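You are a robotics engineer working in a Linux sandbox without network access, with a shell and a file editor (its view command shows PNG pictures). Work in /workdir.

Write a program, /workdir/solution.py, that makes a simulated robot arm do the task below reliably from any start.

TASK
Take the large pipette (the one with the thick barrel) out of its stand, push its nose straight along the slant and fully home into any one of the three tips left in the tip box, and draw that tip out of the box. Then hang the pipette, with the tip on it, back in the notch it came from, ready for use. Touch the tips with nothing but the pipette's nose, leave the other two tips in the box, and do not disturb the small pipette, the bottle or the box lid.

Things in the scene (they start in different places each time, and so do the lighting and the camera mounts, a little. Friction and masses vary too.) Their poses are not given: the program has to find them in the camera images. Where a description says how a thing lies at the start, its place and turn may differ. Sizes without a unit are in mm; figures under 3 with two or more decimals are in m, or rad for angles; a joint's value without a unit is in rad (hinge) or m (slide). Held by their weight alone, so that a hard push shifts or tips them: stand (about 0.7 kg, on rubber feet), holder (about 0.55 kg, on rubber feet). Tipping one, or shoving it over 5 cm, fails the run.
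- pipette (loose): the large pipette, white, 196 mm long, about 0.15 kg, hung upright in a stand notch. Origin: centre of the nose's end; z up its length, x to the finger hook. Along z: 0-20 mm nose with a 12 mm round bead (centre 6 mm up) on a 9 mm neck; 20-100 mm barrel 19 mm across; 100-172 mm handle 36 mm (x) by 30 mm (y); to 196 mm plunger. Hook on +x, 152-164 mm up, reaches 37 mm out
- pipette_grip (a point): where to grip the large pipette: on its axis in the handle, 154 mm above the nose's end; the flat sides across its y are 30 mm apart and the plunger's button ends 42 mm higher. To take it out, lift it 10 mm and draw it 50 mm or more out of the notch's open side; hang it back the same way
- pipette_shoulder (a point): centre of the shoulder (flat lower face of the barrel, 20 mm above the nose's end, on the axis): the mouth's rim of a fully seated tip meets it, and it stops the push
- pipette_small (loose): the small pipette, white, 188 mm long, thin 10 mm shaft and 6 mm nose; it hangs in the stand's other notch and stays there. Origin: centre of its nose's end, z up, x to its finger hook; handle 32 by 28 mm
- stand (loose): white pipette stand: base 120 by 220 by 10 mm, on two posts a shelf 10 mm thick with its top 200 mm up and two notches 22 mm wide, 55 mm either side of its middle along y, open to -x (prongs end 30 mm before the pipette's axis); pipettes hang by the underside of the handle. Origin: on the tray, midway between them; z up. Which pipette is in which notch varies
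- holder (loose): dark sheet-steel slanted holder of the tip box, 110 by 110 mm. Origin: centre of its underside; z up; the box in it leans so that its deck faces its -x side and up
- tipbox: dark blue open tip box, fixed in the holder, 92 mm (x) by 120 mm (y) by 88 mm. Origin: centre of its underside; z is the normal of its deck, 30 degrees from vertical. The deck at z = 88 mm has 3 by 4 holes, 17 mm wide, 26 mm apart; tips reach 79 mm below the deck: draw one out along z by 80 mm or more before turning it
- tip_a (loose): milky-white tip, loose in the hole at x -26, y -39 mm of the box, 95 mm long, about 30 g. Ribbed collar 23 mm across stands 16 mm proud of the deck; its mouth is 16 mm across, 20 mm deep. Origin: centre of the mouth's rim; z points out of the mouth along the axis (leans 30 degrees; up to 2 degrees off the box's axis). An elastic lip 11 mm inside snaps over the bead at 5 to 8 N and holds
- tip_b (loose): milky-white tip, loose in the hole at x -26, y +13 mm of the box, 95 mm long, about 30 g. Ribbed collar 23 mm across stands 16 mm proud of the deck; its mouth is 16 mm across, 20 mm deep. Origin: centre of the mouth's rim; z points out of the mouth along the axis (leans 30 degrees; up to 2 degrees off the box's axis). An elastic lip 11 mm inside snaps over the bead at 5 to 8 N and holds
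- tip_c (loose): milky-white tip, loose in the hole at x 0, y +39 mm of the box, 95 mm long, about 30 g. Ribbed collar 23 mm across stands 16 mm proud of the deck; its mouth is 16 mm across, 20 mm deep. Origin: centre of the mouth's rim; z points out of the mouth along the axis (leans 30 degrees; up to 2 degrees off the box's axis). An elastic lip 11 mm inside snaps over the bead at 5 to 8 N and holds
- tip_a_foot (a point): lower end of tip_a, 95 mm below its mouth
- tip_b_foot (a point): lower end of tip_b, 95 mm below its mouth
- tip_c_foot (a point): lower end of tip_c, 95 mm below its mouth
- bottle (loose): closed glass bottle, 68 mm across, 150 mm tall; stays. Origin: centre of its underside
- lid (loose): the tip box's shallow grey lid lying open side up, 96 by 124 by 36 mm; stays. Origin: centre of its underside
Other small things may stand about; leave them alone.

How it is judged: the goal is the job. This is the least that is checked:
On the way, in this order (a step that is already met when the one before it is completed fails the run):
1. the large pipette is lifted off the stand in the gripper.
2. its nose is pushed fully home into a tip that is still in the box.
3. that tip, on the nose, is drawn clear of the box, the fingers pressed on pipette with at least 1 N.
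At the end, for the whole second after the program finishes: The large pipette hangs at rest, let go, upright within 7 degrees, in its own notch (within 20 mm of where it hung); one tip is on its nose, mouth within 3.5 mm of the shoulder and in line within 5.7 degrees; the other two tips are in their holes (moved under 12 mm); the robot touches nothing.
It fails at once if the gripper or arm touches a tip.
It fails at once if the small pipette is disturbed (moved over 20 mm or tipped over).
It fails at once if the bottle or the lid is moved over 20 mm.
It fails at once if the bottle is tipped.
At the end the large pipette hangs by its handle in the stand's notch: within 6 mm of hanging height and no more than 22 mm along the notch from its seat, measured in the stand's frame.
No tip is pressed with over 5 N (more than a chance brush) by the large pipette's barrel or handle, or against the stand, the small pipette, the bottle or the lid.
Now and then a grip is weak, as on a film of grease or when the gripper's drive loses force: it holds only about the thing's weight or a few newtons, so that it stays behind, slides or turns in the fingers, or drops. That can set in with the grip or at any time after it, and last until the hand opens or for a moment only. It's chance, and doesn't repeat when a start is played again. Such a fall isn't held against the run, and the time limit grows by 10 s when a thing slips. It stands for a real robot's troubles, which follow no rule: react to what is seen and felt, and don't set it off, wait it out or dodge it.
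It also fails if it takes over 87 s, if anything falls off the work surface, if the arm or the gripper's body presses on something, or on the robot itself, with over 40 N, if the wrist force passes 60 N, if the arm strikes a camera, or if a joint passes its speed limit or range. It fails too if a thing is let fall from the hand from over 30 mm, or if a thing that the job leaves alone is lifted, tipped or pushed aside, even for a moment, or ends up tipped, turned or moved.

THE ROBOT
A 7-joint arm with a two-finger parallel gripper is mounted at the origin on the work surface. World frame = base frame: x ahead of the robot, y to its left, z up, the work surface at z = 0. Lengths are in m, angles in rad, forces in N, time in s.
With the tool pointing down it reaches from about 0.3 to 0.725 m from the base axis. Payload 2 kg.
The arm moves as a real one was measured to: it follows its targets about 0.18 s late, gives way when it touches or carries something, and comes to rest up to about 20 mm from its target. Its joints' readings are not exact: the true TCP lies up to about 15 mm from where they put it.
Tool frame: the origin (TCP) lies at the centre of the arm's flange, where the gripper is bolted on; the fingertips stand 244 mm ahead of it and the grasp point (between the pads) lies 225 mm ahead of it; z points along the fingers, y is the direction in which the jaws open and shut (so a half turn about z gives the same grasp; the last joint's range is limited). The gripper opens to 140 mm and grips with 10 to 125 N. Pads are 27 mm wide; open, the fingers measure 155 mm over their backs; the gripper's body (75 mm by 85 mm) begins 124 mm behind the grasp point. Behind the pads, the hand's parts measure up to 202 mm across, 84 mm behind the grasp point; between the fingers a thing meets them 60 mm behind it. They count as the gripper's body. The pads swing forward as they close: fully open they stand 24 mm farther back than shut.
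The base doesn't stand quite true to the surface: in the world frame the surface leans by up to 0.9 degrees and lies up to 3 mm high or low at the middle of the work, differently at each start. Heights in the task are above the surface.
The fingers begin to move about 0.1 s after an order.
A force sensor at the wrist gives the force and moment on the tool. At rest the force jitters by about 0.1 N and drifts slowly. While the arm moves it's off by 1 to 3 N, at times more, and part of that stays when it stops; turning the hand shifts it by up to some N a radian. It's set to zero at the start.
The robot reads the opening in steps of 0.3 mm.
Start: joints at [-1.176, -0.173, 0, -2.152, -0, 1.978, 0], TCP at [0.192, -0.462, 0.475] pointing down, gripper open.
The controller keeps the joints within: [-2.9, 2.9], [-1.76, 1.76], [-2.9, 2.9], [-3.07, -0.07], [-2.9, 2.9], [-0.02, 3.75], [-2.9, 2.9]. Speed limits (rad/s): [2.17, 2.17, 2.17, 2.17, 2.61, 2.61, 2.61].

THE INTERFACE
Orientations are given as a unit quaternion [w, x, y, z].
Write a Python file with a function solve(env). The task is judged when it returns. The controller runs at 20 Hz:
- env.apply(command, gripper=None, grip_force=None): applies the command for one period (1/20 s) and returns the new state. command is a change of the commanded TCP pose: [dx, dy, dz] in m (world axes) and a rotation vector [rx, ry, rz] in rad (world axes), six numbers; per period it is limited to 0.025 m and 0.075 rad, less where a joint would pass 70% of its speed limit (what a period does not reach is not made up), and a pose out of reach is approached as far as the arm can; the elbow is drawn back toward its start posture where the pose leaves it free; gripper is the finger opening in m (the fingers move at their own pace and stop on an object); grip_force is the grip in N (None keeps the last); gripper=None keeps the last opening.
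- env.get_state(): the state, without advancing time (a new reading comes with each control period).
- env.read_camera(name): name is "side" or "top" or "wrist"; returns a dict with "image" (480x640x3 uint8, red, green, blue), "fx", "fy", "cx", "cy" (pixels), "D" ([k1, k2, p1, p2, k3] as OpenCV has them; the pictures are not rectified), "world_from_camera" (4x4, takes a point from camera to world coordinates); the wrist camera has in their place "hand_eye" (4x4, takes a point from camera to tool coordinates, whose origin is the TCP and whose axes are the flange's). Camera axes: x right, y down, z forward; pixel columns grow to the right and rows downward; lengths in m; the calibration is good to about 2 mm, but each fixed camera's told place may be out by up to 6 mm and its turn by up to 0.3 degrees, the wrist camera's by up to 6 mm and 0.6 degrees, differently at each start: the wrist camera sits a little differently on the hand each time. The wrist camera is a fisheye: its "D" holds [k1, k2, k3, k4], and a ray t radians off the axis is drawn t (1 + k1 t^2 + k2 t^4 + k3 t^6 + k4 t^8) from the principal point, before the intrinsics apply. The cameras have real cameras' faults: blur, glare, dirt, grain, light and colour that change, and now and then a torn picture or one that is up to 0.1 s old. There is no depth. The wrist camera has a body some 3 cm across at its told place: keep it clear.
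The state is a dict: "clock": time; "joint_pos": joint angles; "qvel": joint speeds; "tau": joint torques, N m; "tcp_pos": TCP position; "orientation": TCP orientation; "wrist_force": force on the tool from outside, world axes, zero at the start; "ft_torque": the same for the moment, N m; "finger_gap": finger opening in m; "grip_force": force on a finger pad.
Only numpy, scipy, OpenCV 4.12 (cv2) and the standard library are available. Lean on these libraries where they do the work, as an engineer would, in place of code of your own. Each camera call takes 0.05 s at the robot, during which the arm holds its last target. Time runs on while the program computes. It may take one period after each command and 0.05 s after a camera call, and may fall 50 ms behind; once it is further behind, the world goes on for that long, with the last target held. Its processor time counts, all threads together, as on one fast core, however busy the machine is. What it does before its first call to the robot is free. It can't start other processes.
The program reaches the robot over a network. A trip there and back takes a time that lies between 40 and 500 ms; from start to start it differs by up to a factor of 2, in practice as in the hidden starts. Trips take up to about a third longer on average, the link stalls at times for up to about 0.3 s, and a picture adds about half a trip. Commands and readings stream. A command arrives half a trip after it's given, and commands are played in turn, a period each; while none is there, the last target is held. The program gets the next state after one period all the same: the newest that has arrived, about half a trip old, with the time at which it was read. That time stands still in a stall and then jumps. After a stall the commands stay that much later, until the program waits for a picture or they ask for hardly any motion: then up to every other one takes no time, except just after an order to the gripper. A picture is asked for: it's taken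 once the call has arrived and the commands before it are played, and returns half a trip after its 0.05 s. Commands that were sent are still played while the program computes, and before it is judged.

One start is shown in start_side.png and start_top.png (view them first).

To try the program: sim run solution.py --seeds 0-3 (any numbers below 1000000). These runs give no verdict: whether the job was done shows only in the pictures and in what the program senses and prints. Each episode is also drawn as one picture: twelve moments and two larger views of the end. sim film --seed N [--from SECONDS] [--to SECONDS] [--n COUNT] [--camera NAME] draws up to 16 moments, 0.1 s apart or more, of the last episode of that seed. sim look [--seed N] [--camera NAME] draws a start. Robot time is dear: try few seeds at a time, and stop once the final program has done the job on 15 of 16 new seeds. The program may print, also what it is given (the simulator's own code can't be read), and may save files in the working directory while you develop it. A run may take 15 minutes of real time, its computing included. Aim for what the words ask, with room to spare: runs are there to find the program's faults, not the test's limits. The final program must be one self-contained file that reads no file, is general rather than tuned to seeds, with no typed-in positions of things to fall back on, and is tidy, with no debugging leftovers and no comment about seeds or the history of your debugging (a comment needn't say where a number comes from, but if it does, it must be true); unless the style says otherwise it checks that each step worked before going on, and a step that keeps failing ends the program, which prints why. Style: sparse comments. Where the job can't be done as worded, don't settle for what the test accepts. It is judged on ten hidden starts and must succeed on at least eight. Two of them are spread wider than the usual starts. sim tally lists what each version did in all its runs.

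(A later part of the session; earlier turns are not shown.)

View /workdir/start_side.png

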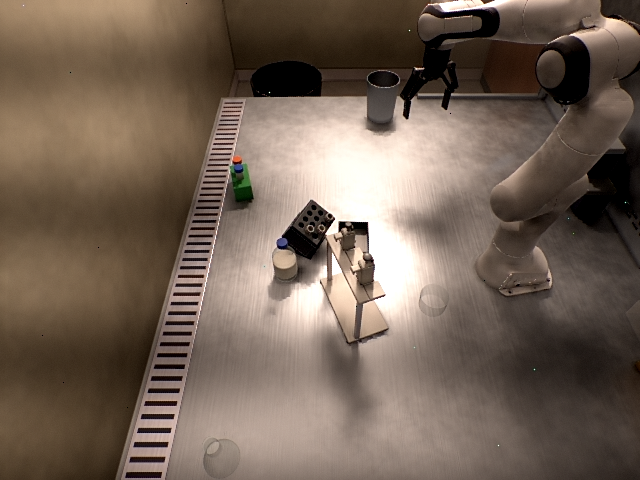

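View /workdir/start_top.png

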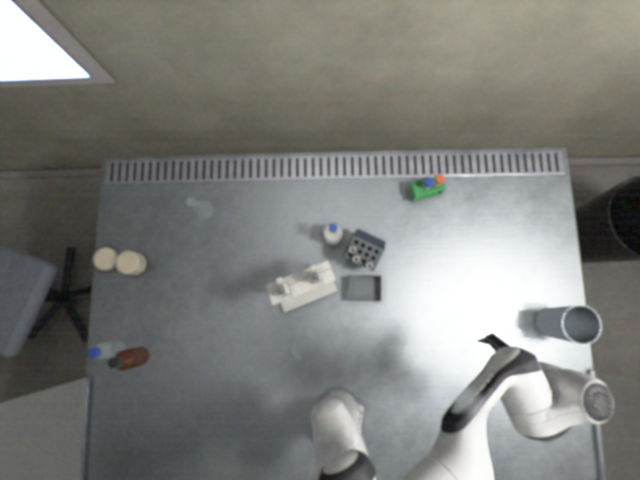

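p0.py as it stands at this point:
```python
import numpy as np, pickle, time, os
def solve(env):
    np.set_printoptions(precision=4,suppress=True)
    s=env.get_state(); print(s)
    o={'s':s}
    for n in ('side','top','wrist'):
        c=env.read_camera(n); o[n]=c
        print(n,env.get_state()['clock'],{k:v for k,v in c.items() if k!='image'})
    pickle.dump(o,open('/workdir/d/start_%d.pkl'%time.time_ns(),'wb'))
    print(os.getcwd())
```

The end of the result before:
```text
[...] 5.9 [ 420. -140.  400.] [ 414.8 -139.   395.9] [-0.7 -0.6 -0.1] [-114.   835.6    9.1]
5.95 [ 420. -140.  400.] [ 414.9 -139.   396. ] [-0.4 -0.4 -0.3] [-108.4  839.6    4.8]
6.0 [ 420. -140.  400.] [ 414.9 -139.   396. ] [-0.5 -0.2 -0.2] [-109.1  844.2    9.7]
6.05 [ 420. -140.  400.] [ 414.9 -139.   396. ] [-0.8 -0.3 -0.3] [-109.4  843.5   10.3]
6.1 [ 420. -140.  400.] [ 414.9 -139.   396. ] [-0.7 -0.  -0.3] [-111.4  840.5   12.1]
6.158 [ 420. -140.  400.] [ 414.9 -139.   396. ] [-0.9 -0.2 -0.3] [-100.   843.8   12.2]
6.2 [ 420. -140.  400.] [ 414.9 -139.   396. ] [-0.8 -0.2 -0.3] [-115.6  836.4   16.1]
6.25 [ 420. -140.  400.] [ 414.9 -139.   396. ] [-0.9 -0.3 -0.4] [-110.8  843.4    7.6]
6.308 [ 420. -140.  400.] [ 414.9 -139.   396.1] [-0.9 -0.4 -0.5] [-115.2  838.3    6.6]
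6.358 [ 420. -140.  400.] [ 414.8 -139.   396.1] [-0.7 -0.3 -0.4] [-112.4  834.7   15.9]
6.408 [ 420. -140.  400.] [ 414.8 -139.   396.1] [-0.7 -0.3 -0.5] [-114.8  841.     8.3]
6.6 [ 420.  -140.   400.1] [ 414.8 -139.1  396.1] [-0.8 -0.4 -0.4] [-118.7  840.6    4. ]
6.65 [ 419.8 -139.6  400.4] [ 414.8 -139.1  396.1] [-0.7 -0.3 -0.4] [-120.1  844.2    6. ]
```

```bash
cd /workdir; cat > kin.py <<'E'
import numpy as np
DH=((0,.333,0),(0,0,-1),(0,.316,1),(.0825,0,1),(-.0825,.384,-1),(0,0,1),(.088,.107,1))
def fk(q):
    T=np.eye(4);Z=[];O=[]
    for (a,d,s),t in zip(DH,q):
        c=1-abs(s);ct,st=np.cos(t),np.sin(t)
        T=T@np.array([[ct,-st,0,a],[st*c,ct*c,-s,-s*d],[st*s,ct*s,c,c*d],[0,0,0,1]]);Z.append(T[:3,2]);O.append(T[:3,3])
    Z=np.array(Z);return T,np.vstack([np.cross(Z,T[:3,3]-np.array(O)).T,Z.T])
E
cat > t2.py <<'E'
import numpy as np,pickle,glob,cv2
from kin import *
from scipy.spatial.transform import Rotation as Ro
np.set_printoptions(precision=1,suppress=True,linewidth=200)
l=pickle.load(open(sorted(glob.glob('d/p1*'))[0],'rb'))[0]
s=l[100][2];T,J=fk(s['joint_pos']);q=s['orientation'];print((T[:3,3]-s['tcp_pos'])*1e3,np.degrees((Ro.from_matrix(T[:3,:3]).inv()*Ro.from_quat([*q[1:],q[0]])).as_rotvec()))
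q0=l[0][2]['joint_pos'];qc=q0.copy();Q=[]
for p,R,s in l:
    T,J=fk(qc);qc=qc+(np.eye(7)-np.linalg.pinv(J)@J)@(q0-qc)*.0
    for _ in range(3):
        T,J=fk(qc);qc=qc+np.linalg.solve(np.vstack([J,np.eye(7)[2]]),np.r_[p-T[:3,3],Ro.from_matrix(R@T[:3,:3].T).as_rotvec(),s['joint_pos'][2]-qc[2]]) if abs(qc[1])>0 else qc
    Q.append(qc)
for i in range(4,len(l),5):
    s=l[i][2];print(round(s['clock'],2),(Q[i-2]-s['joint_pos'])*1e3,(s['joint_pos']-l[i-2][2]['joint_pos'])*1e4,np.round(s['tau'],2)*10)
E
python3 t2.py; python3 -c "import matplotlib"
```

```text
[ 0.  0. -0.] [0. 0. 0.]
0.99 [ 1.1 -1.5  0.  -1.8  0.5  0.9 -1.4] [ 0. -0. -0.  0. -0. -0. -0.] [   0.  -256.2   -2.2  244.2    6.7   27.2   -0.1]
1.24 [ 17.4 -24.   -1.  -27.7   8.2  16.3 -22. ] [  7.1   0.   10.1 -12.3   0.   -0.   -0. ] [  14.1 -268.    10.4  241.1    9.7   30.5   -4.9]
1.5 [ 41.4 -73.6  -5.6 -76.   26.5  40.  -55.7] [ 119.2  -89.2   55.5 -157.3   50.2  125.4 -163.6] [  16.  -285.4   11.8  241.9   15.5   31.9   -5.9]
1.75 [  67.4 -103.1   -9.4 -105.2   34.1   54.9  -75.9] [ 249.4 -326.1   93.9 -376.7  186.8  224.6 -352. ] [  15.9 -259.3    8.7  241.7   15.3   32.7   -5.8]
1.99 [  94.4 -107.9  -10.9 -110.7   39.6   65.6  -87.9] [ 376.9 -395.5  109.1 -436.5  247.3  272.2 -414.3] [  13.1 -221.4    0.7  242.8   15.1   33.8   -6. ]
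2.25 [103.7 -84.3 -12.7 -86.8  35.4  65.1 -81.6] [ 548.2 -383.3  127.3 -429.5  299.1  338.  -453.6] [   8.7 -184.4  -10.2  245.4   14.8   35.3   -5.9]
2.49 [102.3 -53.7 -11.5 -59.1  31.3  64.2 -75.7] [ 592.3 -241.1  114.8 -299.1  262.8  350.1 -391.3] [   4.3 -161.1  -19.2  246.7   14.1   36.6   -5.5]
2.75 [ 70.  -27.6  -7.2 -32.4  26.3  49.4 -63.7] [ 512.3  -64.9   71.8 -141.5  170.6  310.3 -291.2] [   0.1 -153.1  -25.2  246.8   13.4   37.4   -5.2]
3.0 [ 34.2 -17.6  -1.  -19.2  25.8  32.6 -52.3] [ 317.4   -0.    10.2  -47.7   60.5  183.2 -157.7] [  -1.2 -149.8  -26.8  246.5   13.2   37.9   -4.8]
3.25 [  7.2 -13.5   0.  -13.4  26.7  18.4 -42.7] [146.8   0.   -0.  -17.5   0.2  82.8 -49.6] [   0.7 -146.4  -34.8  245.6   11.5   38.2   -4.7]
3.49 [ -6.1 -13.3   3.5 -11.6  26.   11.8 -40.1] [ 45.6   0.1 -34.5  -5.2   0.   13.9  -3.1] [   4.6 -146.4  -35.1  245.8    6.3   38.3   -4.9]
3.74 [ -6.4 -12.6   5.5 -11.   15.8  11.8 -32.5] [ 52.    0.  -55.1  -4.1   0.    7.5  -0. ] [   6.2 -146.6  -30.7  245.9    0.8   38.3   -4.6]
3.99 [ -5.6 -11.8   4.8 -10.5   4.1  11.9 -24. ] [ 50.8  -0.  -48.4  -4.3   0.    7.9   0. ] [   5.8 -146.7  -29.5  246.1   -3.7   38.3   -3.7]
4.24 [ -5.5 -11.3   5.2 -10.1  -1.5  12.  -16.6] [ 50.3  -0.  -51.8  -3.7 -29.3   6.6   0. ] [   5.8 -146.5  -27.7  246.1   -4.2   38.3   -2.3]
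4.65 [  0.8  -5.3   1.7 -10.   -6.7  18.4  -5.8] [ 16.7   0.  -16.6  -2.  -12.6   4.1   0. ] [   6.5 -144.8  -26.1  245.5   -4.2   38.5   -0.8]
4.89 [11.8 50.6  2.1 -2.6 -4.2 61.  -1.1] [ 53.3  36.6 -21.4 -44.2  -0.2 124.   -0. ] [   7.5 -120.8  -22.7  239.    -3.5   38.2    0.4]
5.15 [14.6 84.4  1.1 14.5  4.4 70.7 -1. ] [106.3 341.7 -11.5 -17.   -0.  379.    0. ] [   5.7 -145.5  -22.2  239.9    1.5   38.3    1.3]
5.41 [ 3.3 39.4  2.5 22.1  9.8 23.7 -2.3] [ 90.4 332.7 -24.7  -0.    0.  303.2  -0. ] [   3.6 -196.3  -20.6  256.8    3.4   38.6    1.5]
5.65 [-2.6  9.2  3.3 20.8  5.7  0.2  0.7] [ 37.2  43.4 -33.4   9.9  -0.   24.8   0. ] [   4.4 -198.6  -18.3  254.     0.9   38.8    1.6]
5.9 [-2.6  9.2  3.8 17.5  0.5  1.   4.4] [ 35.7   0.  -38.5  10.1  -0.   -0.    0. ] [   5.1 -195.3  -16.9  249.6   -1.4   37.5    1.9]
6.16 [-2.3  9.3  3.4 17.  -4.9  1.7  8.3] [ 34.1   0.  -34.1  -0.    0.   -0.   -0. ] [   5.  -195.9  -16.4  250.1   -3.5   37.9    2.2]
6.41 [-2.   9.3  2.9 16.8 -9.8  2.3 11.8] [ 28.6  -0.  -29.1  -0.    0.   -0.    0. ] [   5.  -195.9  -15.6  250.    -5.2   38.1    2.4]
6.8 [  1.4   4.3   1.   15.5 -19.1  -1.3  21.4] [ 9.8 -0.  -9.8 -0.  -3.8 -0.   0. ] [   5.7 -198.1  -14.2  250.5   -6.8   37.7    3.1]
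7.05 [ 19.8 -59.   -0.    3.8 -52.6 -60.7  78.8] [ 40.3 -19.1   0.1  12.2 -92.5  -4.8 107.9] [  10.5 -229.     4.   256.2   -7.2   26.     5.8]
7.3 [  64.2 -128.4  -16.1   -1.1  -87.1 -126.4  135.1] [  26.7 -373.5  161.3   26.5 -156.1 -478.3  366.8] [  13.2 -220.3    3.4  265.8   -5.6   26.9    5.2]
7.55 [  84.2 -112.3  -22.5   18.9  -82.  -134.2  136.5] [ 100.  -610.7  225.3   96.3  -93.2 -772.5  460.4] [   7.7 -158.   -15.5  267.2   -3.3   27.1    5. ]
7.8 [ 61.8 -50.9 -15.5  35.2 -57.  -95.9  97.6] [ 144.4 -450.9  154.7  163.6  -44.5 -649.4  374.4] [   2.1 -101.5  -34.2  263.3   -2.3   27.2    4.9]
8.06 [ 18.3  -9.9  -3.1  24.6 -29.3 -45.4  46.5] [ 126.6 -166.2   31.1  120.4  -53.5 -301.6  209.7] [  0.5 -80.4 -41.9 259.5  -2.2  27.    4.9]
8.3 [  1.1  -4.6   0.1  17.3 -14.1 -31.4  23.5] [ 34.7   0.   -0.6   5.  -51.4  -9.4  60.5] [  6.2 -85.3 -51.1 265.5  -1.8  27.1   5.3]
8.55 [ -6.8  -4.    5.6  17.2  -4.6 -30.7  15.7] [ 67.8   0.  -55.9   0.  -54.8  -0.1  42.8] [  7.1 -83.9 -47.2 264.3  -1.8  27.1   5.2]
8.8 [ -5.9  -2.2   5.5  16.8  -5.1 -29.   16.3] [ 69.2   0.  -55.   -0.  -49.2   0.   40.9] [  6.9 -82.8 -44.4 263.3  -1.9  27.2   5.2]
9.06 [ -5.3  -0.6   5.2  16.5  -5.5 -27.7  16.5] [ 65.9   0.  -52.2   0.  -47.6  -0.   39.4] [  6.9 -82.  -42.1 262.5  -1.9  27.3   5.3]
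9.45 [  2.9   0.1   1.5  15.8 -10.6 -26.6  23. ] [ 18.5  -0.  -15.1  -0.  -14.7   0.   11.7] [  8.2 -81.6 -39.6 262.2  -1.9  27.3   5.2]
9.69 [ 34.8 -10.2   0.2  11.9 -21.6 -31.9  57.1] [ 61.6   0.   -1.8   0.  -13.9  -4.8  64.9] [ 10.5 -86.7 -32.9 263.2  -1.6  26.6   5.4]
9.95 [ 89.8 -26.5  -5.1   8.4 -50.  -39.1 116.7] [168.6  -4.4  51.5  -0.   -0.  -32.3 210.4] [  13.8 -102.2  -16.1  269.4    0.6   26.7    5.6]
10.2 [117.6 -22.6 -18.4  13.7 -59.3 -40.7 137.7] [180.2 -69.9 184.3   0.8   0.  -63.2 327. ] [  9.2 -94.  -32.7 270.1   5.4  26.8   5.1]
10.45 [ 85.7  -7.5 -15.8  20.5 -39.6 -36.2 103.4] [179.  -50.6 158.2  22.8  -0.  -56.  306.6] [  3.8 -80.3 -48.9 266.2   6.7  26.8   5. ]
10.71 [ 29.3  -6.5  -5.7  19.  -17.6 -33.   48.6] [155.8  -0.5  56.8  26.1   0.  -23.9 206.6] [  2.3 -76.9 -55.7 264.9   1.7  26.8   5. ]
10.95 [  1.9  -7.7   0.1  18.  -10.3 -32.5  22.3] [ 61.1  -0.   -0.6   0.6 -16.8  -0.1  72.4] [  6.2 -75.1 -64.9 265.3  -2.9  26.9   5.2]
11.2 [ -8.5  -6.5   6.1  17.9  -0.5 -31.8  12.4] [ 77.   -0.  -60.6  -0.  -60.8  -1.8  49.7] [  7.6 -72.4 -60.6 263.2  -2.5  26.7   5.2]
11.46 [ -8.4  -3.1   7.1  17.6  -0.4 -29.7  12.7] [ 91.9  -0.  -70.8  -0.  -65.7  -3.5  55.4] [  7.5 -70.3 -56.9 261.6  -2.6  26.6   5.2]
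11.7 [ -6.8  -0.3   6.2  17.3  -1.4 -28.   13.6] [ 81.5  -0.  -61.8  -0.  -58.7  -3.3  49.9] [  7.4 -68.5 -54.2 260.5  -2.6  26.6   5.2]
12.13 [ -0.3   9.1   1.8  21.4  -7.1 -26.4  18.4] [ 21.3  -0.  -17.5   0.  -18.5  -0.8  13.7] [  8.2 -65.8 -51.5 260.2  -2.9  26.7   5.2]
12.39 [ -4.7  77.9   4.2  76.3  -8.6 -32.6  20.9] [ 57.1  64.2 -41.6  35.6 -43.9  -0.   41.3] [  6.  -50.5 -49.8 272.4  -2.6  28.5   5.3]
12.63 [ -3.  164.1   1.9 156.6 -16.5 -58.2  28. ] [ 18.9 407.1 -19.1 337.6 -33.  -43.1  37.4] [  4.8 -69.2 -47.8 272.1  -2.3  26.8   5.2]
12.88 [  0.9 182.9   1.9 196.  -20.9 -86.1  32. ] [  12.4  749.9  -19.4  691.3  -37.3 -187.5   41.8] [   5.4 -135.1  -40.4  268.7   -2.5   25.2    5.1]
13.14 [  3.9 127.8   2.9 161.6 -21.  -86.   31.5] [  33.3  723.2  -28.6  747.3  -33.3 -272.7   36.8] [   6.3 -218.   -28.8  265.6   -2.5   23.4    5. ]
13.39 [  2.9  50.5   3.9  83.5 -18.7 -58.   28.4] [  50.5  451.   -39.4  505.5  -22.1 -206.    24.6] [   6.4 -271.6  -20.3  264.9   -2.3   22.6    5.3]
13.62 [  2.   13.    3.4  38.1 -17.2 -38.   26.3] [ 42.5  73.2 -34.5  99.3  -9.2 -50.3  10.3] [   4.9 -277.   -18.8  266.3   -2.1   22.5    5.2]
13.88 [  0.7  12.    3.5  32.1 -16.8 -32.7  25.2] [ 41.5  -0.  -35.   10.6  -6.5  -9.8   7. ] [   3.5 -271.7  -19.7  265.2   -2.2   22.7    5.1]
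14.13 [  0.9  12.2   3.4  32.  -16.7 -32.4  25.3] [ 35.2   0.  -33.6   0.   -5.1  -0.8   3.1] [   3.9 -272.5  -18.9  265.8   -2.    22.9    5.1]
14.38 [  1.4  12.3   3.   32.  -16.8 -32.3  25.3] [ 32.8   0.  -30.4   0.   -4.7  -0.4   3.5] [   3.8 -272.4  -18.5  265.6   -2.1   22.8    5. ]
14.97 [  3.5  15.4   0.8  35.2 -17.4 -32.5  25.3] [ 7.5 -0.  -7.6 -0.  -1.4 -0.   0.3] [   3.9 -271.8  -18.6  266.2   -2.2   22.9    5.2]
15.21 [  1.6  17.9   2.8  37.3 -17.  -32.8  25.2] [ 25.6   4.9 -28.3   8.8  -5.1   0.   -0. ] [   4.2 -269.5  -17.4  266.    -2.1   22.9    5. ]
15.47 [  2.3  16.8   2.5  36.2 -17.1 -32.8  25.6] [ 27.1   3.7 -24.9   2.5  -3.8   0.    2.7] [   4.  -270.9  -17.3  266.3   -2.1   22.9    5.2]
15.7 [  2.7  16.6   1.9  36.1 -17.1 -32.8  25.5] [ 21.    0.2 -19.2   0.2  -2.9  -0.1   2.4] [   3.8 -271.   -17.2  266.4   -2.1   23.     5.2]
15.96 [  2.   21.6   1.8  41.4 -17.3 -33.4  24.9] [ 18.2   6.8 -18.5   8.3  -3.7  -0.    0.3] [   3.4 -269.7  -17.5  266.4   -2.2   22.9    5.1]
16.21 [  2.8  17.4   1.9  37.1 -17.1 -33.4  25.3] [ 17.3  16.6 -19.   14.6  -2.6   0.   -0. ] [   4.4 -274.2  -16.   266.3   -2.    22.8    5. ]
16.4 [  4.2  16.2   0.7  36.1 -17.3 -33.4  25.7] [ 7.4  0.9 -6.6  1.  -1.  -0.3  0.5] [   3.9 -274.5  -16.2  266.6   -2.1   22.7    5.1]
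16.7 [  3.3  17.5   1.2  37.2 -17.2 -33.3  25.4] [ 12.5   0.  -11.6   0.4  -1.6  -0.3   1.2] [   3.9 -274.2  -16.2  266.4   -2.1   22.7    5.1]
16.96 [  2.6  20.4   1.5  40.2 -17.2 -33.7  24.9] [ 12.6  14.2 -15.2  17.1  -3.1  -0.2   0. ] [   3.7 -273.7  -16.   266.1   -2.1   22.7    5. ]
17.21 [  3.5  16.6   1.3  36.6 -17.2 -33.6  25.2] [ 12.6  10.9 -12.8   9.   -1.7  -0.8  -0. ] [   4.2 -277.4  -15.4  266.6   -2.1   22.8    5. ]
17.46 [  3.6  16.1   1.1  36.  -17.2 -33.3  25.5] [ 12.2   0.  -10.8   1.3  -1.4  -1.4   0. ] [   3.8 -276.8  -15.5  266.4   -2.1   22.9    5.3]
17.71 [  4.5  11.5   1.   30.7 -17.1 -32.6  26.4] [10.9  0.  -9.9  0.  -1.2 -1.   1.2] [   4.2 -278.2  -14.8  265.6   -2.1   22.7    5.1]
17.96 [  4.   10.3   0.7  29.3 -17.1 -31.4  25.6] [12.6 -0.  -6.9  0.  -1.6 -3.6  5.4] [   3.5 -280.7  -15.6  264.6   -2.1   22.7    5.1]
18.21 [  3.5  10.3   0.9  29.3 -17.  -31.3  25.4] [ 8.7 -0.  -8.7  0.  -1.1 -0.1  0.4] [   3.9 -280.6  -15.1  264.5   -2.1   22.7    5. ]
18.38 [  4.6  10.1   0.1  29.1 -17.1 -31.3  25.6] [ 0.7 -0.  -0.6  0.  -0.1  0.   0. ] [   4.  -280.8  -15.1  264.4   -2.    22.7    5. ]
18.71 [  5.1   4.4   0.5  22.9 -17.  -30.4  26.4] [ 6.5 -0.  -4.5  0.  -0.5 -2.4  2.2] [   4.5 -283.4  -14.3  263.2   -2.1   22.7    5.1]
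18.97 [  3.8   4.4   0.5  22.9 -16.8 -29.5  25.3] [ 9.9  0.  -5.2 -0.  -1.6 -2.1  4.4] [   3.4 -284.7  -15.3  262.8   -2.1   22.7    5.1]
19.21 [  3.7   4.4   0.7  22.9 -16.8 -29.4  25.3] [ 6.  -0.  -6.5  0.  -0.7 -0.   0. ] [   3.9 -284.7  -14.7  262.5   -2.1   22.8    5.1]
19.46 [  4.4   1.5   0.7  19.6 -16.8 -29.1  25.9] [ 7.  -0.  -6.5 -0.  -0.9 -0.2  0.8] [   4.1 -285.2  -14.6  262.4   -2.1   22.7    5.1]
19.71 [  4.5  -1.4   0.2  16.4 -16.8 -27.8  25.5] [ 7.6  0.  -2.2 -0.  -0.8 -4.6  5.3] [   3.5 -288.6  -14.9  260.9   -2.1   22.8    5.1]
19.96 [  3.7  -1.4   0.5  16.4 -16.6 -27.6  25. ] [ 5.   0.  -4.6  0.  -0.7 -0.2  0.6] [   3.6 -288.6  -14.8  260.8   -2.    22.8    5.1]
20.21 [  3.9  -1.4   0.5  16.4 -16.7 -27.6  25.2] [ 4.3  0.  -4.5 -0.  -0.5 -0.1  0. ] [   4.  -288.7  -14.6  260.9   -2.2   22.7    5.1]
20.46 [  9.    1.6   0.1  19.7 -17.4 -28.1  29.9] [ 7.2  0.  -1.   0.  -0.   0.   7.7] [   6.  -287.5  -11.8  261.6   -1.9   22.9    5.2]
20.72 [  4.6   1.7   0.   19.8 -17.  -28.1  25.5] [15.5 -0.  -0.   0.  -2.5 -0.  13.7] [   2.2 -286.7  -15.   261.8   -2.3   22.8    5.1]
20.97 [  4.1   1.7   0.1  19.8 -16.8 -28.1  25.1] [ 0.   0.  -0.9  0.  -0.7 -0.  -0. ] [   3.6 -286.8  -14.6  262.    -2.3   22.8    5.2]
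21.21 [  3.    1.    0.2  19.1 -16.6 -28.   24. ] [ 2.1  0.  -2.5 -0.  -0.4  0.   0. ] [   3.9 -286.9  -14.7  262.    -2.1   22.9    5.2]
21.46 [ -0.4  -1.4   1.6  16.4 -15.7 -27.6  19.6] [  0.   -0.  -16.1   0.   -3.4  -0.    0. ] [   2.9 -288.7  -14.6  260.8   -2.1   22.8    3.9]
21.71 [  3.8  -1.4   0.3  16.4 -16.2 -27.6  20.1] [-0.  -0.  -3.1 -0.  -0.  -0.1 -0. ] [   4.1 -288.9  -13.6  260.9   -2.1   22.7    3.9]
21.96 [  3.9  -1.4   0.   16.4 -16.2 -27.6  20.1] [ 0.8  0.  -0.  -0.   0.   0.   0. ] [   3.7 -288.8  -14.3  260.9   -2.1   22.7    4.1]
22.15 [ -0.5  -3.8   0.   13.8 -15.7 -27.2  15.7] [ 0.4 -0.  -0.5 -0.  -0.2 -0.  -0. ] [   3.2 -288.9  -15.1  260.7   -2.4   22.8    4. ]
22.46 [  0.8  -4.4   1.5  13.1 -15.2 -26.6  14.8] [  0.    0.  -14.8  -0.1  -1.   -1.1   0. ] [   3.8 -290.8  -12.6  259.9   -2.    22.6    2.6]
22.71 [  3.3  -4.4   0.   13.1 -15.6 -26.6  15. ] [ 0.  -0.  -0.  -0.   0.  -0.1  0. ] [   3.2 -290.8  -13.5  259.8   -2.    22.7    2.8]
22.96 [  3.3  -4.4   0.   13.1 -15.6 -26.6  15. ] [-0.   0.  -0.  -0.   0.  -0.1 -0. ] [   3.3 -290.8  -13.6  259.8   -2.    22.6    2.8]
23.22 [  3.3  -4.4  -0.   13.1 -15.6 -26.4  15. ] [ 0.   0.   0.   0.   0.  -0.7 -0. ] [   3.5 -290.8  -13.6  260.    -2.1   22.8    2.9]
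23.46 [  3.3  -4.4  -0.   13.1 -15.6 -26.4  15. ] [ 0. -0.  0. -0. -0. -0. -0.] [   3.4 -290.8  -13.7  259.9   -2.1   22.8    2.7]
23.71 [  3.3  -4.4   0.   13.1 -15.6 -26.4  15. ] [-0.  0. -0.  0. -0.  0.  0.] [   3.5 -290.8  -13.7  259.9   -2.1   22.7    2.7]
23.96 [  3.3  -4.4   0.   13.1 -15.6 -26.4  15. ] [-0.  0. -0. -0.  0.  0.  0.] [   3.5 -290.8  -13.8  259.9   -2.2   22.8    2.7]
24.06 [  3.3  -4.4   0.   13.1 -15.6 -26.4  15. ] [0. 0. 0. 0. 0. 0. 0.] [   3.6 -290.9  -13.8  259.8   -2.1   22.8    2.8]
24.47 [  3.3  -4.4  -0.   13.1 -15.6 -26.4  15. ] [ 0. -0.  0.  0.  0. -0.  0.] [   3.7 -291.   -13.8  259.9   -2.1   22.8    2.8]
24.7 [  3.3  -4.4  -0.   13.1 -15.6 -26.4  15. ] [ 0. -0.  0.  0. -0.  0.  0.] [   3.5 -290.9  -13.8  259.8   -2.1   22.7    2.7]
Traceback (most recent call last):
  File "<string>", line 1, in <module>
    import matplotlib
ModuleNotFoundError: No module named 'matplotlib'
```

```bash
cd /workdir; rm d/start*; cat > p0.py <<'E'
import pickle, time
def solve(env):
    o={'s':env.get_state()}
    for n in ('side','top','wrist'): o[n]=env.read_camera(n)
    pickle.dump(o,open('/workdir/d/start_%d.pkl'%time.time_ns(),'wb'))
    print(env.get_state()['clock'])
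E
sim run p0.py --seeds 0-19 | grep -A1 printed | grep '\.' | xargs
cat > core.py <<'E'
"""Fit a tip on the large pipette and hang the pipette back in its stand."""
import cv2
import numpy as np
from scipy.ndimage import map_coordinates
from scipy.spatial.transform import Rotation

cv2.setNumThreads(1)

MM = 1e-3
DEG = np.pi / 180
DT = 0.05


class Failure(Exception):
    pass


# ---------------------------------------------------------------- geometry

def pose(p=(0, 0, 0), rotvec=(0, 0, 0)):
    T = np.eye(4)
    T[:3, :3] = cv2.Rodrigues(np.array(rotvec, float))[0]
    T[:3, 3] = p
    return T


def shift(x=0, y=0, z=0):
    """A translation given in mm."""
    return pose(np.array([x, y, z]) * MM)


def turn(x=0, y=0, z=0):
    return pose(rotvec=(x, y, z))


inv = np.linalg.inv


def carry(T, points):
    return points @ T[:3, :3].T + T[:3, 3]


def twist(goal, start):
    """Translation and rotation vector from start to goal, in their parent's axes."""
    return np.r_[goal[:3, 3] - start[:3, 3],
                 Rotation.from_matrix(goal[:3, :3] @ start[:3, :3].T).as_rotvec()]


def displaced(T, step):
    moved = pose(rotvec=step[3:]) @ T
    moved[:3, 3] = T[:3, 3] + step[:3]
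    return moved


def heading(T):
    return np.arctan2(T[1, 0], T[0, 0])


# ---------------------------------------------------------------- pictures

class View:
    """One picture with its camera model; `pose` takes camera points to the world."""

    def __init__(self, shot, camera_pose):
        self.shot = shot
        self.pose = camera_pose
        self.fisheye = "hand_eye" in shot
        grey = cv2.cvtColor(shot["image"], cv2.COLOR_RGB2GRAY).astype(np.float32)
        self.grey = cv2.GaussianBlur(grey, (0, 0), 0.6)

    def pixels(self, points):
        """Where points given in the camera's frame are drawn."""
        c, D = self.shot, self.shot["D"]
        x, y, z = points[..., 0], points[..., 1], points[..., 2]
        if self.fisheye:
            r = np.hypot(x, y) + 1e-12
            t = np.arctan2(r, z)
            scale = t * np.polyval([*D[::-1], 1], t * t) / r
        else:
            r2 = np.minimum((x * x + y * y) / (z * z), 1.5)
            scale = np.polyval([D[4], D[1], D[0], 1], r2) / z
        return np.stack([c["fx"] * x * scale + c["cx"], c["fy"] * y * scale + c["cy"]], -1)

    def project(self, points):
        return self.pixels(carry(inv(self.pose), points))

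    def sample(self, pixels):
        return map_coordinates(self.grey, [pixels[..., 1], pixels[..., 0]], order=1, mode="nearest")

    def plan(self, xs, ys, z):
        """Log brightness on the level plane at height z, indexed [x, y]."""
        grid = np.stack(np.broadcast_arrays(xs[:, None], ys[None, :], z), -1)
        return np.log(self.sample(self.project(grid)) + 12)
E
cat > coarse.py <<'E'
from core import *
CELL = 3 * MM
SLANT = 30 * DEG
DECK_HEIGHT = 108 * MM
TIPS = [(-26, 13), (-26, -39), (0, 39)]
HOLES = [(x, y) for x in (-26, 0, 26) for y in (-39, -13, 13, 39)]

def edge_maps(plan):
    """Edge strength for 24 directions of the edge's normal."""
    gx, gy = (cv2.Sobel(plan, cv2.CV_32F, *d) / 8 for d in ((0, 1), (1, 0)))
    size = np.hypot(gx, gy) + 1e-6
    weight = 1 / (size * (size + 0.03))
    c, s = (cv2.GaussianBlur(m * weight, (0, 0), 1.0) for m in (gx * gx - gy * gy, 2 * gx * gy))
    return [c * float(np.cos(k * np.pi / 12)) + s * float(np.sin(k * np.pi / 12)) for k in range(24)]

def stand_marks(yaw):
    marks = []
    for x0, x1, z in ((-60, 60, 10), (-25, 42, 200)):
        marks += [(x, y, z, round(yaw * 24 / np.pi) % 24) for x in (x0, x1) for y in range(-104, 105, 13)]
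        marks += [(x, y, z, (round(yaw * 24 / np.pi) + 12) % 24) for y in (-110, 110) for x in range(x0 + 5, x1, 8)]
    return marks

def spot_maps(plan):
    spots = cv2.GaussianBlur(plan, (0, 0), 1.3) - cv2.GaussianBlur(plan, (0, 0), 3)
    spots = spots / (np.abs(spots) + 0.1)
    return [-spots, spots]

def box_marks(yaw):
    deck = pose((0, 0, DECK_HEIGHT / MM), (0, -SLANT, 0))
    marks = [((x, y, 0), 0) for x, y in HOLES if (x, y) not in TIPS]
    marks += [((x, y, 14), 1) for x, y in TIPS]
    marks += [((13, y, 0), 1) for y in (-52,-26, 0, 26)]+[((39, y, 0), 1) for y in (-26, 0, 26)]
    return [(*np.round(carry(deck, np.array(p))), kind) for p, kind in marks]

def search(views, marks_at, maps_of):
    """Best place and heading of a pattern of marks (x, y, z in mm, and a map's index) on the bench."""
    pad = 45
    xs = 0.30 + CELL * np.arange(-pad, 165 + pad)
    ys = -0.55 + CELL * np.arange(-pad, 385 + pad)
    levels = {m[2] for m in marks_at(0)}
    maps = [{z: maps_of(view.plan(xs, ys, z * MM)) for z in levels} for view in views]
    nx, ny = len(xs) - 2 * pad, len(ys) - 2 * pad
    best = (-np.inf, None); ALL=[]
    for yaw in np.arange(-88, 89, 4) * DEG:
        marks = marks_at(yaw)
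        cells = np.rint(carry(turn(z=yaw), np.array(marks)[:, :3] * MM) / CELL).astype(int) + pad
        total = 0
        for view_maps in maps:
            score = np.zeros((nx, ny), np.float32)
            for (i, j, _), (_, _, z, kind) in zip(cells, marks):
                score += view_maps[z][kind][i:i + nx, j:j + ny]
            # The cameras disagree by some millimetres.
            total = total + 0.8 * cv2.dilate(score, np.ones((5, 5))) + 0.2 * score
        i, j = np.unravel_index(total.argmax(), total.shape)
        value = total[i, j] / len(marks) / len(views); ALL.append(total/len(marks)/len(views))
        if value > best[0]:
            best = (value, pose((xs[i + pad], ys[j + pad], 0), (0, 0, yaw)));ij=i,j
    A=np.max(ALL,0);A[max(ij[0]-6,0):ij[0]+7,max(ij[1]-6,0):ij[1]+7]=0
    return *best,A.max()
if __name__=='__main__':
    import glob,pickle,time
    np.set_printoptions(precision=3,suppress=True);I=[]
    for f in sorted(glob.glob('d/start*')):
        o=pickle.load(open(f,'rb'));V=[View(o[n],o[n]['world_from_camera']) for n in('side','top')]
        t=time.time();s,S,s2=search(V,stand_marks,edge_maps);b,B,b2=search(V,box_marks,spot_maps)
        print('%.2f %.2f'%(s,s2),S[:2,3],round(heading(S)/DEG),'| %.2f %.2f'%(b,b2),B[:2,3],round(heading(B)/DEG),round(time.time()-t,2))
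        row=[]
        for v in V:
          for T,m,r in((S,stand_marks(0),80 if v is V[0] else 48),(B,box_marks(0),32 if v is V[0] else 24)):
            u=v.project(carry(T,np.array(m)[:,:3]*MM));c=u.mean(0)
            im=cv2.resize(cv2.getRectSubPix(v.shot['image'][:,:,::-1].copy(),(2*r,2*r),tuple(c)),(240,240),interpolation=cv2.INTER_CUBIC)
            for p in (u-c)*120/r+119.5: cv2.circle(im,tuple(np.rint(p).astype(int).tolist()),1,(0,0,255),-1)
            row.append(im)
        I.append(np.hstack(row))
    cv2.imwrite('m.png',cv2.resize(np.vstack([np.hstack(I[k:k+2]) for k in range(0,20,2)]),None,fx=.75,fy=.75,interpolation=cv2.INTER_AREA))
E
python3 coarse.py
```

View /workdir/m.png

```text
0.4583 0.4083 0.5333 0.4167 0.5917 0.6167 0.5833 0.4 0.5083 0.5417 0.55 0.55 0.4833 0.4333 0.4417 0.4333 0.475 0.4667 0.4333 0.6333
0.38 0.22 [0.57  0.395] 28 | 0.55 0.40 [ 0.573 -0.115] -44 0.41
0.33 0.22 [0.573 0.194] -28 | 0.62 0.34 [ 0.528 -0.157] -8 0.4
0.34 0.23 [0.552 0.176] 12 | 0.65 0.39 [ 0.585 -0.157] -36 0.37
0.33 0.20 [0.621 0.266] -4 | 0.63 0.41 [ 0.621 -0.169] 0 0.4
0.32 0.19 [0.567 0.29 ] -20 | 0.62 0.38 [ 0.576 -0.175] -32 0.38
0.39 0.26 [0.504 0.302] 4 | 0.55 0.36 [ 0.543 -0.154] 0 0.37
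0.34 0.27 [0.465 0.242] 4 | 0.60 0.35 [ 0.597 -0.127] 0 0.38
0.40 0.23 [0.498 0.329] -16 | 0.61 0.36 [ 0.543 -0.193] -48 0.38
0.31 0.18 [0.417 0.413] 36 | 0.58 0.40 [ 0.579 -0.085] -36 0.36
0.28 0.17 [0.507 0.212] 16 | 0.58 0.38 [ 0.66  -0.088] -40 0.39
0.35 0.21 [0.657 0.293] -20 | 0.55 0.36 [ 0.546 -0.139] -44 0.36
0.25 0.18 [0.438 0.146] -40 | 0.45 0.29 [ 0.543 -0.256] -12 0.38
0.30 0.21 [0.624 0.29 ] -28 | 0.57 0.36 [ 0.624 -0.091] -24 0.36
0.37 0.22 [0.54 0.29] -24 | 0.48 0.36 [ 0.501 -0.133] -28 0.36
0.31 0.20 [0.513 0.278] 28 | 0.54 0.33 [ 0.546 -0.115] -40 0.38
0.34 0.25 [0.513 0.287] -20 | 0.28 0.24 [ 0.621 -0.133] -32 0.39
0.34 0.21 [0.573 0.212] -32 | 0.54 0.40 [ 0.663 -0.115] -12 0.37
0.39 0.21 [0.603 0.227] -24 | 0.53 0.39 [ 0.555 -0.187] -20 0.38
0.31 0.18 [0.585 0.194] -48 | 0.55 0.36 [ 0.555 -0.163] -12 0.37
0.34 0.21 [0.549 0.308] -40 | 0.40 0.31 [ 0.525 -0.079] -28 0.39
```

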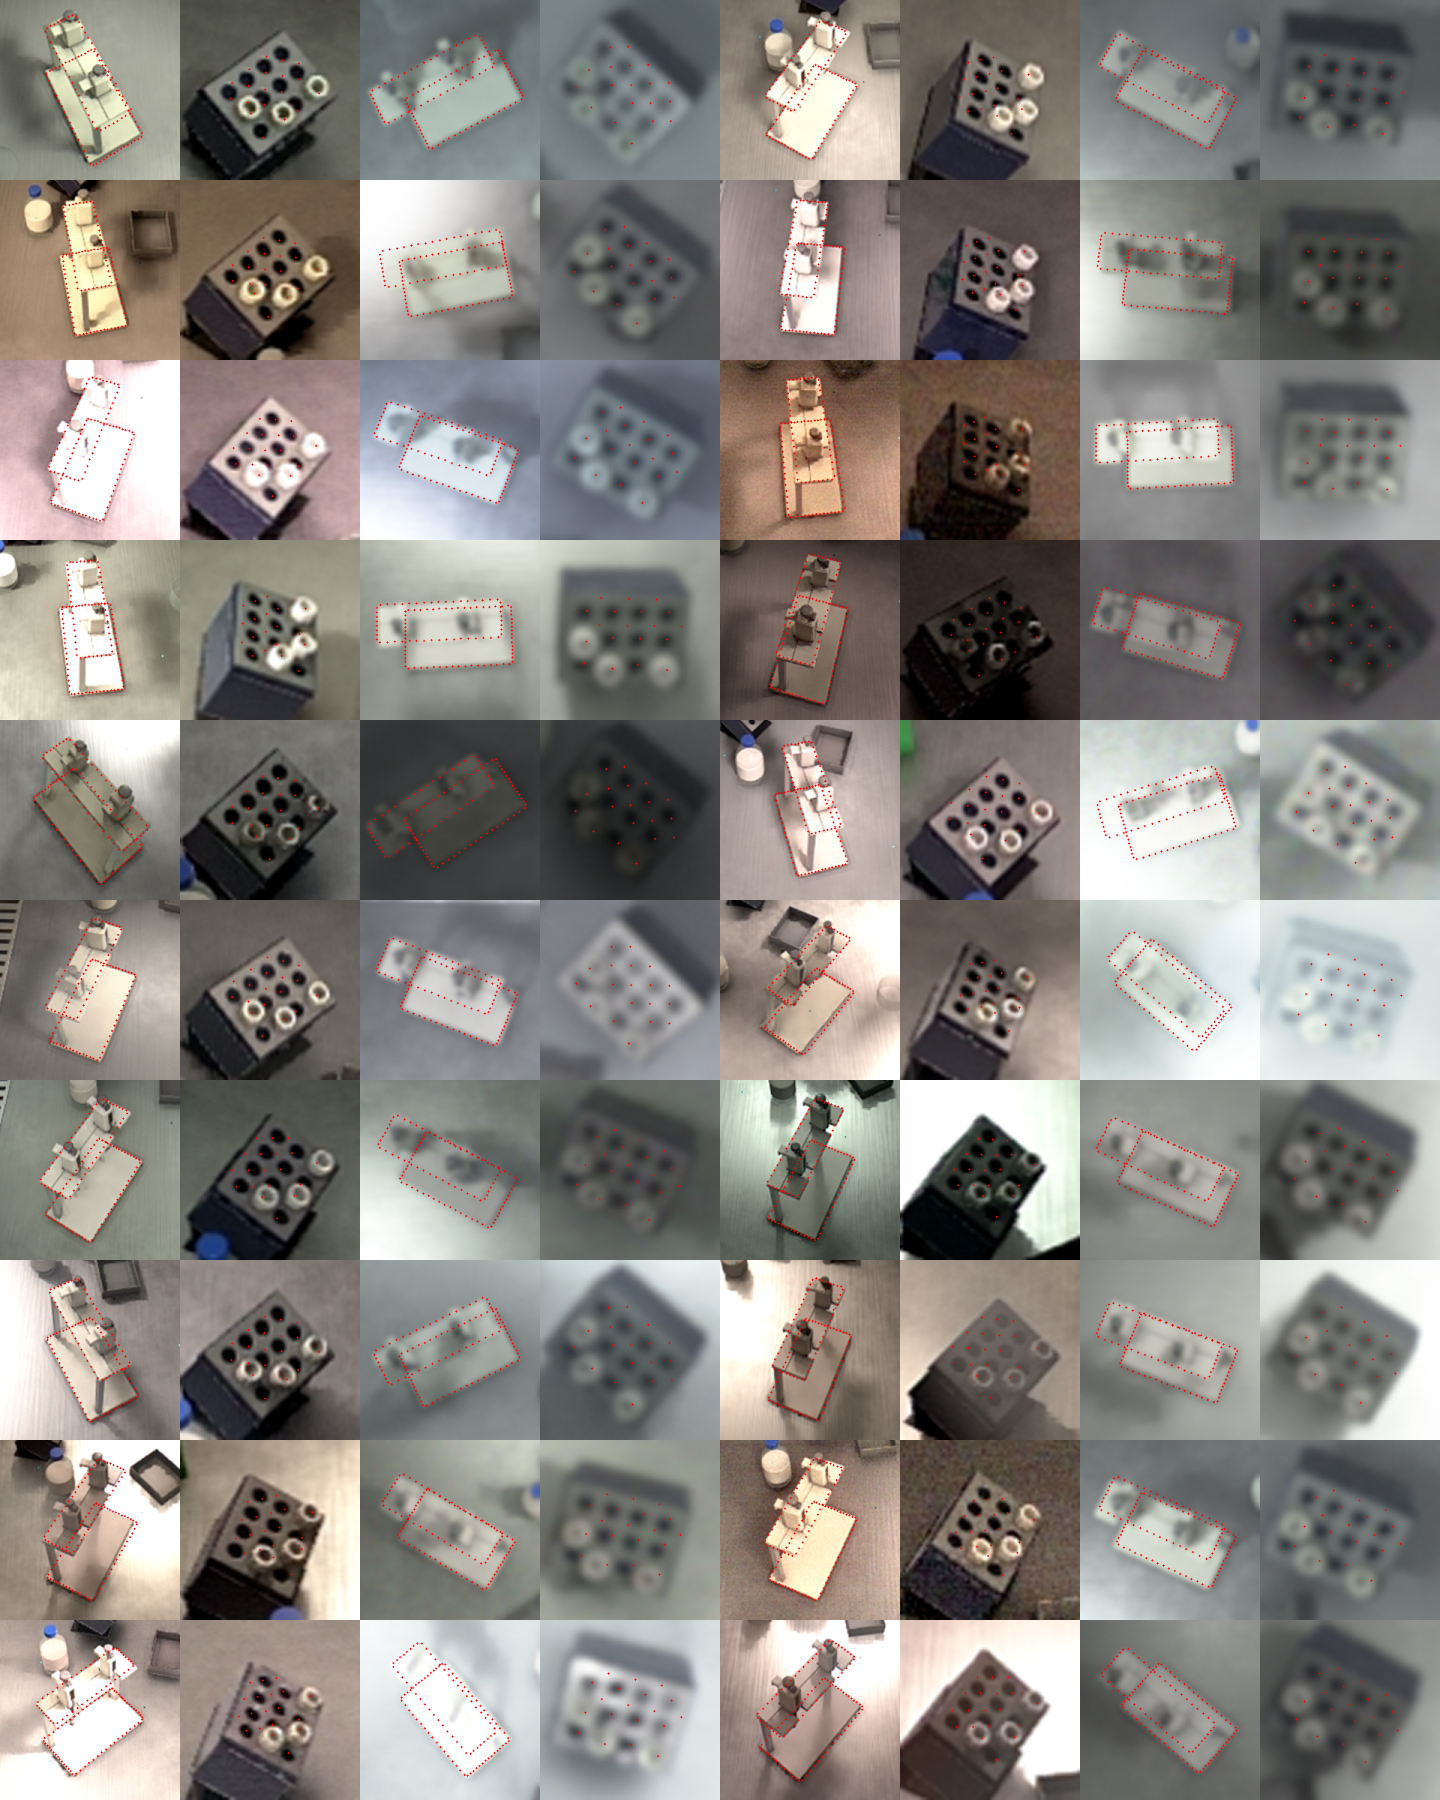

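```bash
cd /workdir; cat > arm.py <<'E'
from core import *
# ---------------------------------------------------------------- arm

LINKS = ((0, 0.333, 0), (0, 0, -1), (0, 0.316, 1), (0.0825, 0, 1),
         (-0.0825, 0.384, -1), (0, 0, 1), (0.088, 0.107, 1))
LINK_POSES = [turn(x=bend * np.pi / 2) @ pose((a, 0, d)) for a, d, bend in LINKS]
JOINT_STIFFNESS = np.diag([40., 30, 50, 25, 35, 25, 10])
TOOL_STIFFNESS = np.diag([400., 400, 400, 15, 15, 15])
FRICTION = np.array([0.35, 0.45, 0.35, 0.3, 0.35, 0.3, 0.35])


def jacobian(q):
    T, frames = np.eye(4), []
    for link, angle in zip(LINK_POSES, q):
        T = T @ link @ turn(z=angle)
        frames.append(T)
    axes, origins = np.array(frames)[:, :3, 2], np.array(frames)[:, :3, 3]
    return np.vstack([np.cross(axes, T[:3, 3] - origins).T, axes.T])


class Arm:
    """Follows a reference pose, offsetting the commands against friction and sag."""

    LAG = 5

    def __init__(self, env):
        self.env = env
        self.state = env.get_state()
        self.command = self.tool
        self.refs = [self.tool] * (self.LAG + 1)
        self.trim = np.zeros(7)
        self.nudge = np.zeros(7)
        self.forces = []
        self.log = []  #DBG

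    @property
    def tool(self):
        rotation = Rotation.from_quat(self.state["orientation"], scalar_first=True)
        return pose(self.state["tcp_pos"], rotation.as_rotvec())

    @property
    def ref(self):
        return self.refs[-1]

    def step(self, ref, servo=True, **gripper):
        J = jacobian(self.state["joint_pos"])
        K = JOINT_STIFFNESS + J.T @ TOOL_STIFFNESS @ J
        to_joints = np.linalg.pinv(J, 1e-2)
        if servo:
            error = to_joints @ twist(self.refs[-self.LAG], self.tool)
            ahead = to_joints @ twist(ref, self.refs[-self.LAG])
            gain = 2.0 / (1 + (np.abs(ahead).max() / 0.02) ** 2)
            self.trim = np.clip(self.trim + gain * DT * K @ error, -3, 3)
            self.nudge = FRICTION * np.clip((error + ahead) / 0.003, -1, 1)
        command = displaced(ref, J @ np.linalg.solve(K, self.trim + self.nudge))
        change = twist(command, self.command)
        change /= max(1, np.linalg.norm(change[:3]) / 0.024, np.linalg.norm(change[3:]) / 0.07,
                      np.abs(to_joints @ change).max() / 0.065)
        self.state = self.env.apply(change, **gripper)
        self.command = displaced(self.command, change)
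        self.refs.append(ref)
        self.forces.append(self.state["wrist_force"])
        self.log.append((ref, self.command, self.tool, self.state, self.trim, self.nudge))  #DBG

    def move(self, goal, speed=0.35):
        start, way = self.ref, twist(goal, self.ref)
        length = max(np.linalg.norm(way[:3]), 0.35 * np.linalg.norm(way[3:]))
        count = int((1.57 * length / speed + 0.3) / DT)
        for u in np.linspace(0, np.pi, count + 1)[1:]:
            self.step(displaced(start, way * (1 - np.cos(u)) / 2))

    def settle(self, tolerance=1 * MM, patience=2.0):
        ends = np.array([[0.03, 0, 0.2], [0, 0, 0.38]])
        calm = 0
        for _ in range(int(patience / DT)):
            before = carry(self.tool, ends)
            self.step(self.ref)
            now = carry(self.tool, ends)
            good = np.abs(now - carry(self.ref, ends)).max() < tolerance and np.abs(now - before).max() < 0.15 * MM
            calm = calm + 1 if good else 0
            if calm >= 3:
                return True
        return False
E
cat > body2.py <<'E'
import pickle,time
def solve(env):
    np.set_printoptions(precision=2,suppress=True)
    arm=Arm(env);pics=[]
    fx=[env.read_camera(n) for n in('side','top')]
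    V=[View(c,c['world_from_camera']) for c in fx]
    S=search(V,stand_marks,edge_maps)[1];B=search(V,box_marks,spot_maps)[1]@pose((0,0,DECK_HEIGHT),(0,-SLANT,0))
    D=turn(x=np.pi)
    def go(T,name,tol=1e-3):
        arm.move(T);t=arm.state['clock'];ok=arm.settle(tol)
        c=env.read_camera('wrist');arm.state=env.get_state();pics.append((name,c,arm.tool,arm.state))
        print(name,round(t,2),round(arm.state['clock']-t,2),ok,twist(arm.tool,T)*1e3,arm.trim,arm.state['joint_pos'])
    go(B@shift(60,0,290)@D,'box')
    go(B@shift(-26,13,395)@D,'box2')
    arm.move(shift(z=100)@arm.ref)
    go(S@shift(-135,0,525)@turn(y=-20*DEG)@D,'front')
    go(S@shift(-20,0,550)@D,'above')
    go(S@shift(5,55,540)@D,'left')
    arm.step(arm.ref,gripper=.08)
    go(S@shift(5,-55,555)@D,'right')
    go(S@shift(5,-55,500)@D,'low')
    f='/workdir/d/p2_%d.pkl'%time.time_ns();print(f);pickle.dump((arm.log,pics,fx,S,B),open(f,'wb'))
E
(cat core.py; sed '1d;/^if __name__/,$d' coarse.py; sed 1d arm.py; cat body2.py) > p2.py; sim run p2.py --seeds 0-3
```

```text
seed 0: ran (25.66 s, 0.32 s of it while the program computed)
  peaks (forces smoothed over 0.04 s; joint_speed as a share of its limit): {'wrist_N': 1.63, 'joint_speed': 0.46}
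  printed:
    box 2.69 2.19 False [ 0.77 -0.43  0.47 -0.27  0.28 -0.98] [-0.07  0.27  0.25  1.05 -0.24 -0.34  0.1 ] [-0.36 -0.24  0.08 -2.61  0.33  2.87 -0.43]
    box2 5.79 1.83 True [-0.45 -0.62 -0.17  1.09 -0.18 -0.06] [-0.56 -1.55  0.27  0.34 -0.26  0.3   0.17] [-0.37 -0.8   0.04 -2.9   0.25  2.6  -0.38]
    front 10.37 2.18 False [ 0.95  0.41  0.58  7.76  2.54 -0.54] [-0.83  0.26  0.89  0.79 -0.14 -0.48  0.18] [ 0.05 -0.19  0.46 -2.07 -0.23  2.08  1.1 ]
    above 13.33 2.14 False [ 1.87  0.74  1.81 -0.23 -0.23 -1.18] [-0.71 -2.13  1.22  0.79  0.66 -0.24 -0.16] [ 0.22  0.1   0.14 -1.63 -0.01  1.73  0.85]
    left 16.03 2.22 False [ 1.31  0.84  1.37 -5.04 -1.81 -3.53] [-0.32 -0.75  1.    0.77 -0.52 -0.22  0.14] [ 0.33  0.3   0.07 -1.39 -0.02  1.69  0.88]
    right 19.06 2.24 False [ -1.64  -0.3    1.71   5.69 -10.09   1.23] [-0.32 -1.29  1.24  1.98  0.62  0.42 -0.17] [ 0.26  0.01 -0.01 -1.73  0.    1.76  0.74]
    low 21.81 2.53 False [-1.25 -0.23  1.1   3.   -0.53  0.83] [-0.46 -2.48  1.08  0.2   0.06  0.24 -0.04] [ 0.26  0.02 -0.01 -1.86  0.    1.88  0.74]
    /workdir/d/p2_1799215880862680455.pkl
seed 1: ran (26.16 s, 0.29 s of it while the program computed)
  peaks (forces smoothed over 0.04 s; joint_speed as a share of its limit): {'wrist_N': 1.77, 'joint_speed': 0.64}
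  printed:
    box 3.16 2.17 False [ 0.03  0.47 -0.29  2.86  1.51 -0.12] [-0.32  0.08  0.33  1.73 -0.41 -0.31  0.19] [-0.54 -0.11  0.41 -2.4  -0.58  2.66  1.11]
    box2 6.22 2.16 False [-0.72  0.15  1.    0.63 -4.97 -1.66] [ 0.36 -1.42 -0.22  0.09  0.15  0.33  0.19] [-0.2  -0.45  0.31 -2.58 -0.42  2.46  1.16]
    front 11.33 2.17 False [0.38 0.28 0.79 6.39 2.93 1.36] [ 0.45 -0.43 -0.38  1.34  0.04 -0.47  0.14] [ 0.52 -0.09  0.11 -2.03 -0.04  2.28  0.17]
    above 14.3 2.18 False [ 1.42  1.22  1.39 -1.18 -1.3   1.21] [ 0.35 -1.99 -0.02  1.22  0.39 -0.55 -0.23] [ 0.57  0.41  0.05 -1.2  -0.02  1.61  0.13]
    left 17.02 2.18 False [ 0.82  0.88  1.19  1.92 -2.06  0.41] [ 0.44 -0.4  -0.12  1.43  0.58 -0.78  0.19] [ 0.66  0.56  0.03 -0.99 -0.02  1.55  0.2 ]
    right 20.0 2.16 False [-0.6  -0.1   0.72  1.71  1.08 -0.85] [-0.48 -1.76 -0.75  0.65  0.14 -0.17 -0.2 ] [ 0.53  0.5  -0.01 -1.05  0.01  1.55  0.04]
    low 22.67 2.16 False [-1.08 -1.07 -1.34  0.6   3.67 -2.25] [ 0.15 -0.49 -0.42  0.44 -0.28 -0.28 -0.37] [ 0.53  0.46 -0.01 -1.26  0.01  1.71  0.04]
    /workdir/d/p2_1799215879840438502.pkl
seed 2: ran (25.76 s, 0.31 s of it while the program computed)
  peaks (forces smoothed over 0.04 s; joint_speed as a share of its limit): {'wrist_N': 1.79, 'joint_speed': 0.58}
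  printed:
    box 2.98 2.17 False [ 0.75 -0.11 -0.88 -0.65  0.18  0.79] [ 0.05 -0.76  0.02  1.45  0.44 -0.25 -0.05] [-0.41  0.03  0.14 -2.29  0.41  2.8  -0.63]
    box2 6.04 2.17 False [-0.58  0.01 -0.11  1.97  0.03  1.2 ] [-0.25 -1.43  0.55  0.58  0.03  0.35 -0.  ] [-0.33 -0.42 -0.01 -2.63  0.38  2.67 -0.64]
    front 11.17 2.24 False [ 1.35 -0.03 -1.18 -4.91  1.32  3.82] [-0.74 -0.06  0.96  0.09 -0.57 -0.68  0.19] [ 0.2  -0.09  0.32 -2.   -0.21  2.2   0.69]
    above 14.21 2.17 False [1.59 1.04 2.15 0.06 1.1  0.35] [-0.63 -2.39  1.62  1.04  0.21  0.05 -0.16] [ 0.34  0.34  0.11 -1.3  -0.04  1.64  0.51]
    left 16.79 2.43 False [ 0.12  0.4   0.58 -5.11  0.63 -4.41] [-0.26 -2.74  1.35 -0.01 -0.34  0.06  0.19] [ 0.44  0.56  0.05 -0.99 -0.03  1.55  0.56]
    right 20.02 2.16 False [-2.28  0.17  1.39  0.51 -6.48  0.31] [-1.06 -1.54  1.2   1.65  0.37  0.22 -0.14] [ 0.34  0.32 -0.01 -1.32  0.    1.65  0.4 ]
    low 22.68 1.74 True [-0.5  -0.24  0.51 -1.33  0.44 -1.23] [-1.25 -2.4   1.16  0.1   0.56  0.22 -0.23] [ 0.33  0.31 -0.01 -1.47  0.    1.78  0.4 ]
    /workdir/d/p2_1799215879031336886.pkl
seed 3: ran (25.25 s, 0.32 s of it while the program computed)
  peaks (forces smoothed over 0.04 s; joint_speed as a share of its limit): {'wrist_N': 1.76, 'joint_speed': 0.52}
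  printed:
    box 3.04 2.16 False [-0.24  0.06 -0.39  2.14 -0.24  0.58] [-0.24  0.1   0.18  1.58 -0.49 -0.31  0.18] [-0.54 -0.07  0.31 -2.39 -0.49  2.77  0.81]
    box2 6.1 1.78 True [-0.59 -0.16 -0.21  2.02 -0.69 -1.18] [ 0.74 -1.62 -0.71  0.22  0.52  0.33  0.17] [-0.29 -0.49  0.23 -2.66 -0.32  2.6   0.81]
    front 10.18 2.22 False [0.98 0.29 0.05 0.04 0.99 3.45] [ 0.5  -0.61 -0.42  1.58 -0.22 -0.36  0.04] [ 0.26 -0.45  0.07 -2.37 -0.01  2.28  0.13]
    above 13.2 2.38 False [-0.48 -0.22  0.44 -2.44  6.84  0.37] [ 0.48 -2.11 -0.45  0.03  0.54 -0.29 -0.16] [ 0.29 -0.01  0.03 -1.77  0.    1.75  0.1 ]
    left 16.12 2.17 False [ 1.6   0.66  0.02  3.83  0.66 -0.02] [ 0.43 -1.26 -0.6   1.49 -0.2  -0.51  0.22] [ 0.36  0.1   0.04 -1.66  0.    1.76  0.19]
    right 19.09 2.16 False [-0.4   0.16 -0.08 -3.52  3.77  0.46] [ 0.35 -2.19 -0.6   0.13  0.29 -0.18 -0.19] [ 0.26  0.06 -0.04 -1.67  0.    1.73  0.  ]
    low 21.75 2.17 False [-1.   -0.23  1.1  -0.16 -3.55  0.37] [ 0.24 -1.87 -0.68  1.68  0.68  0.37 -0.18] [ 0.24  0.06 -0.03 -1.81  0.    1.88  0.  ]
    /workdir/d/p2_1799215880556179168.pkl
seed 0 drawn, picture: /workdir/pics/film_28_0.png
seed 1 drawn, picture: /workdir/pics/film_28_1.png
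seed 2 drawn, picture: /workdir/pics/film_28_2.png
seed 3 drawn, picture: /workdir/pics/film_28_3.png
4 run
```

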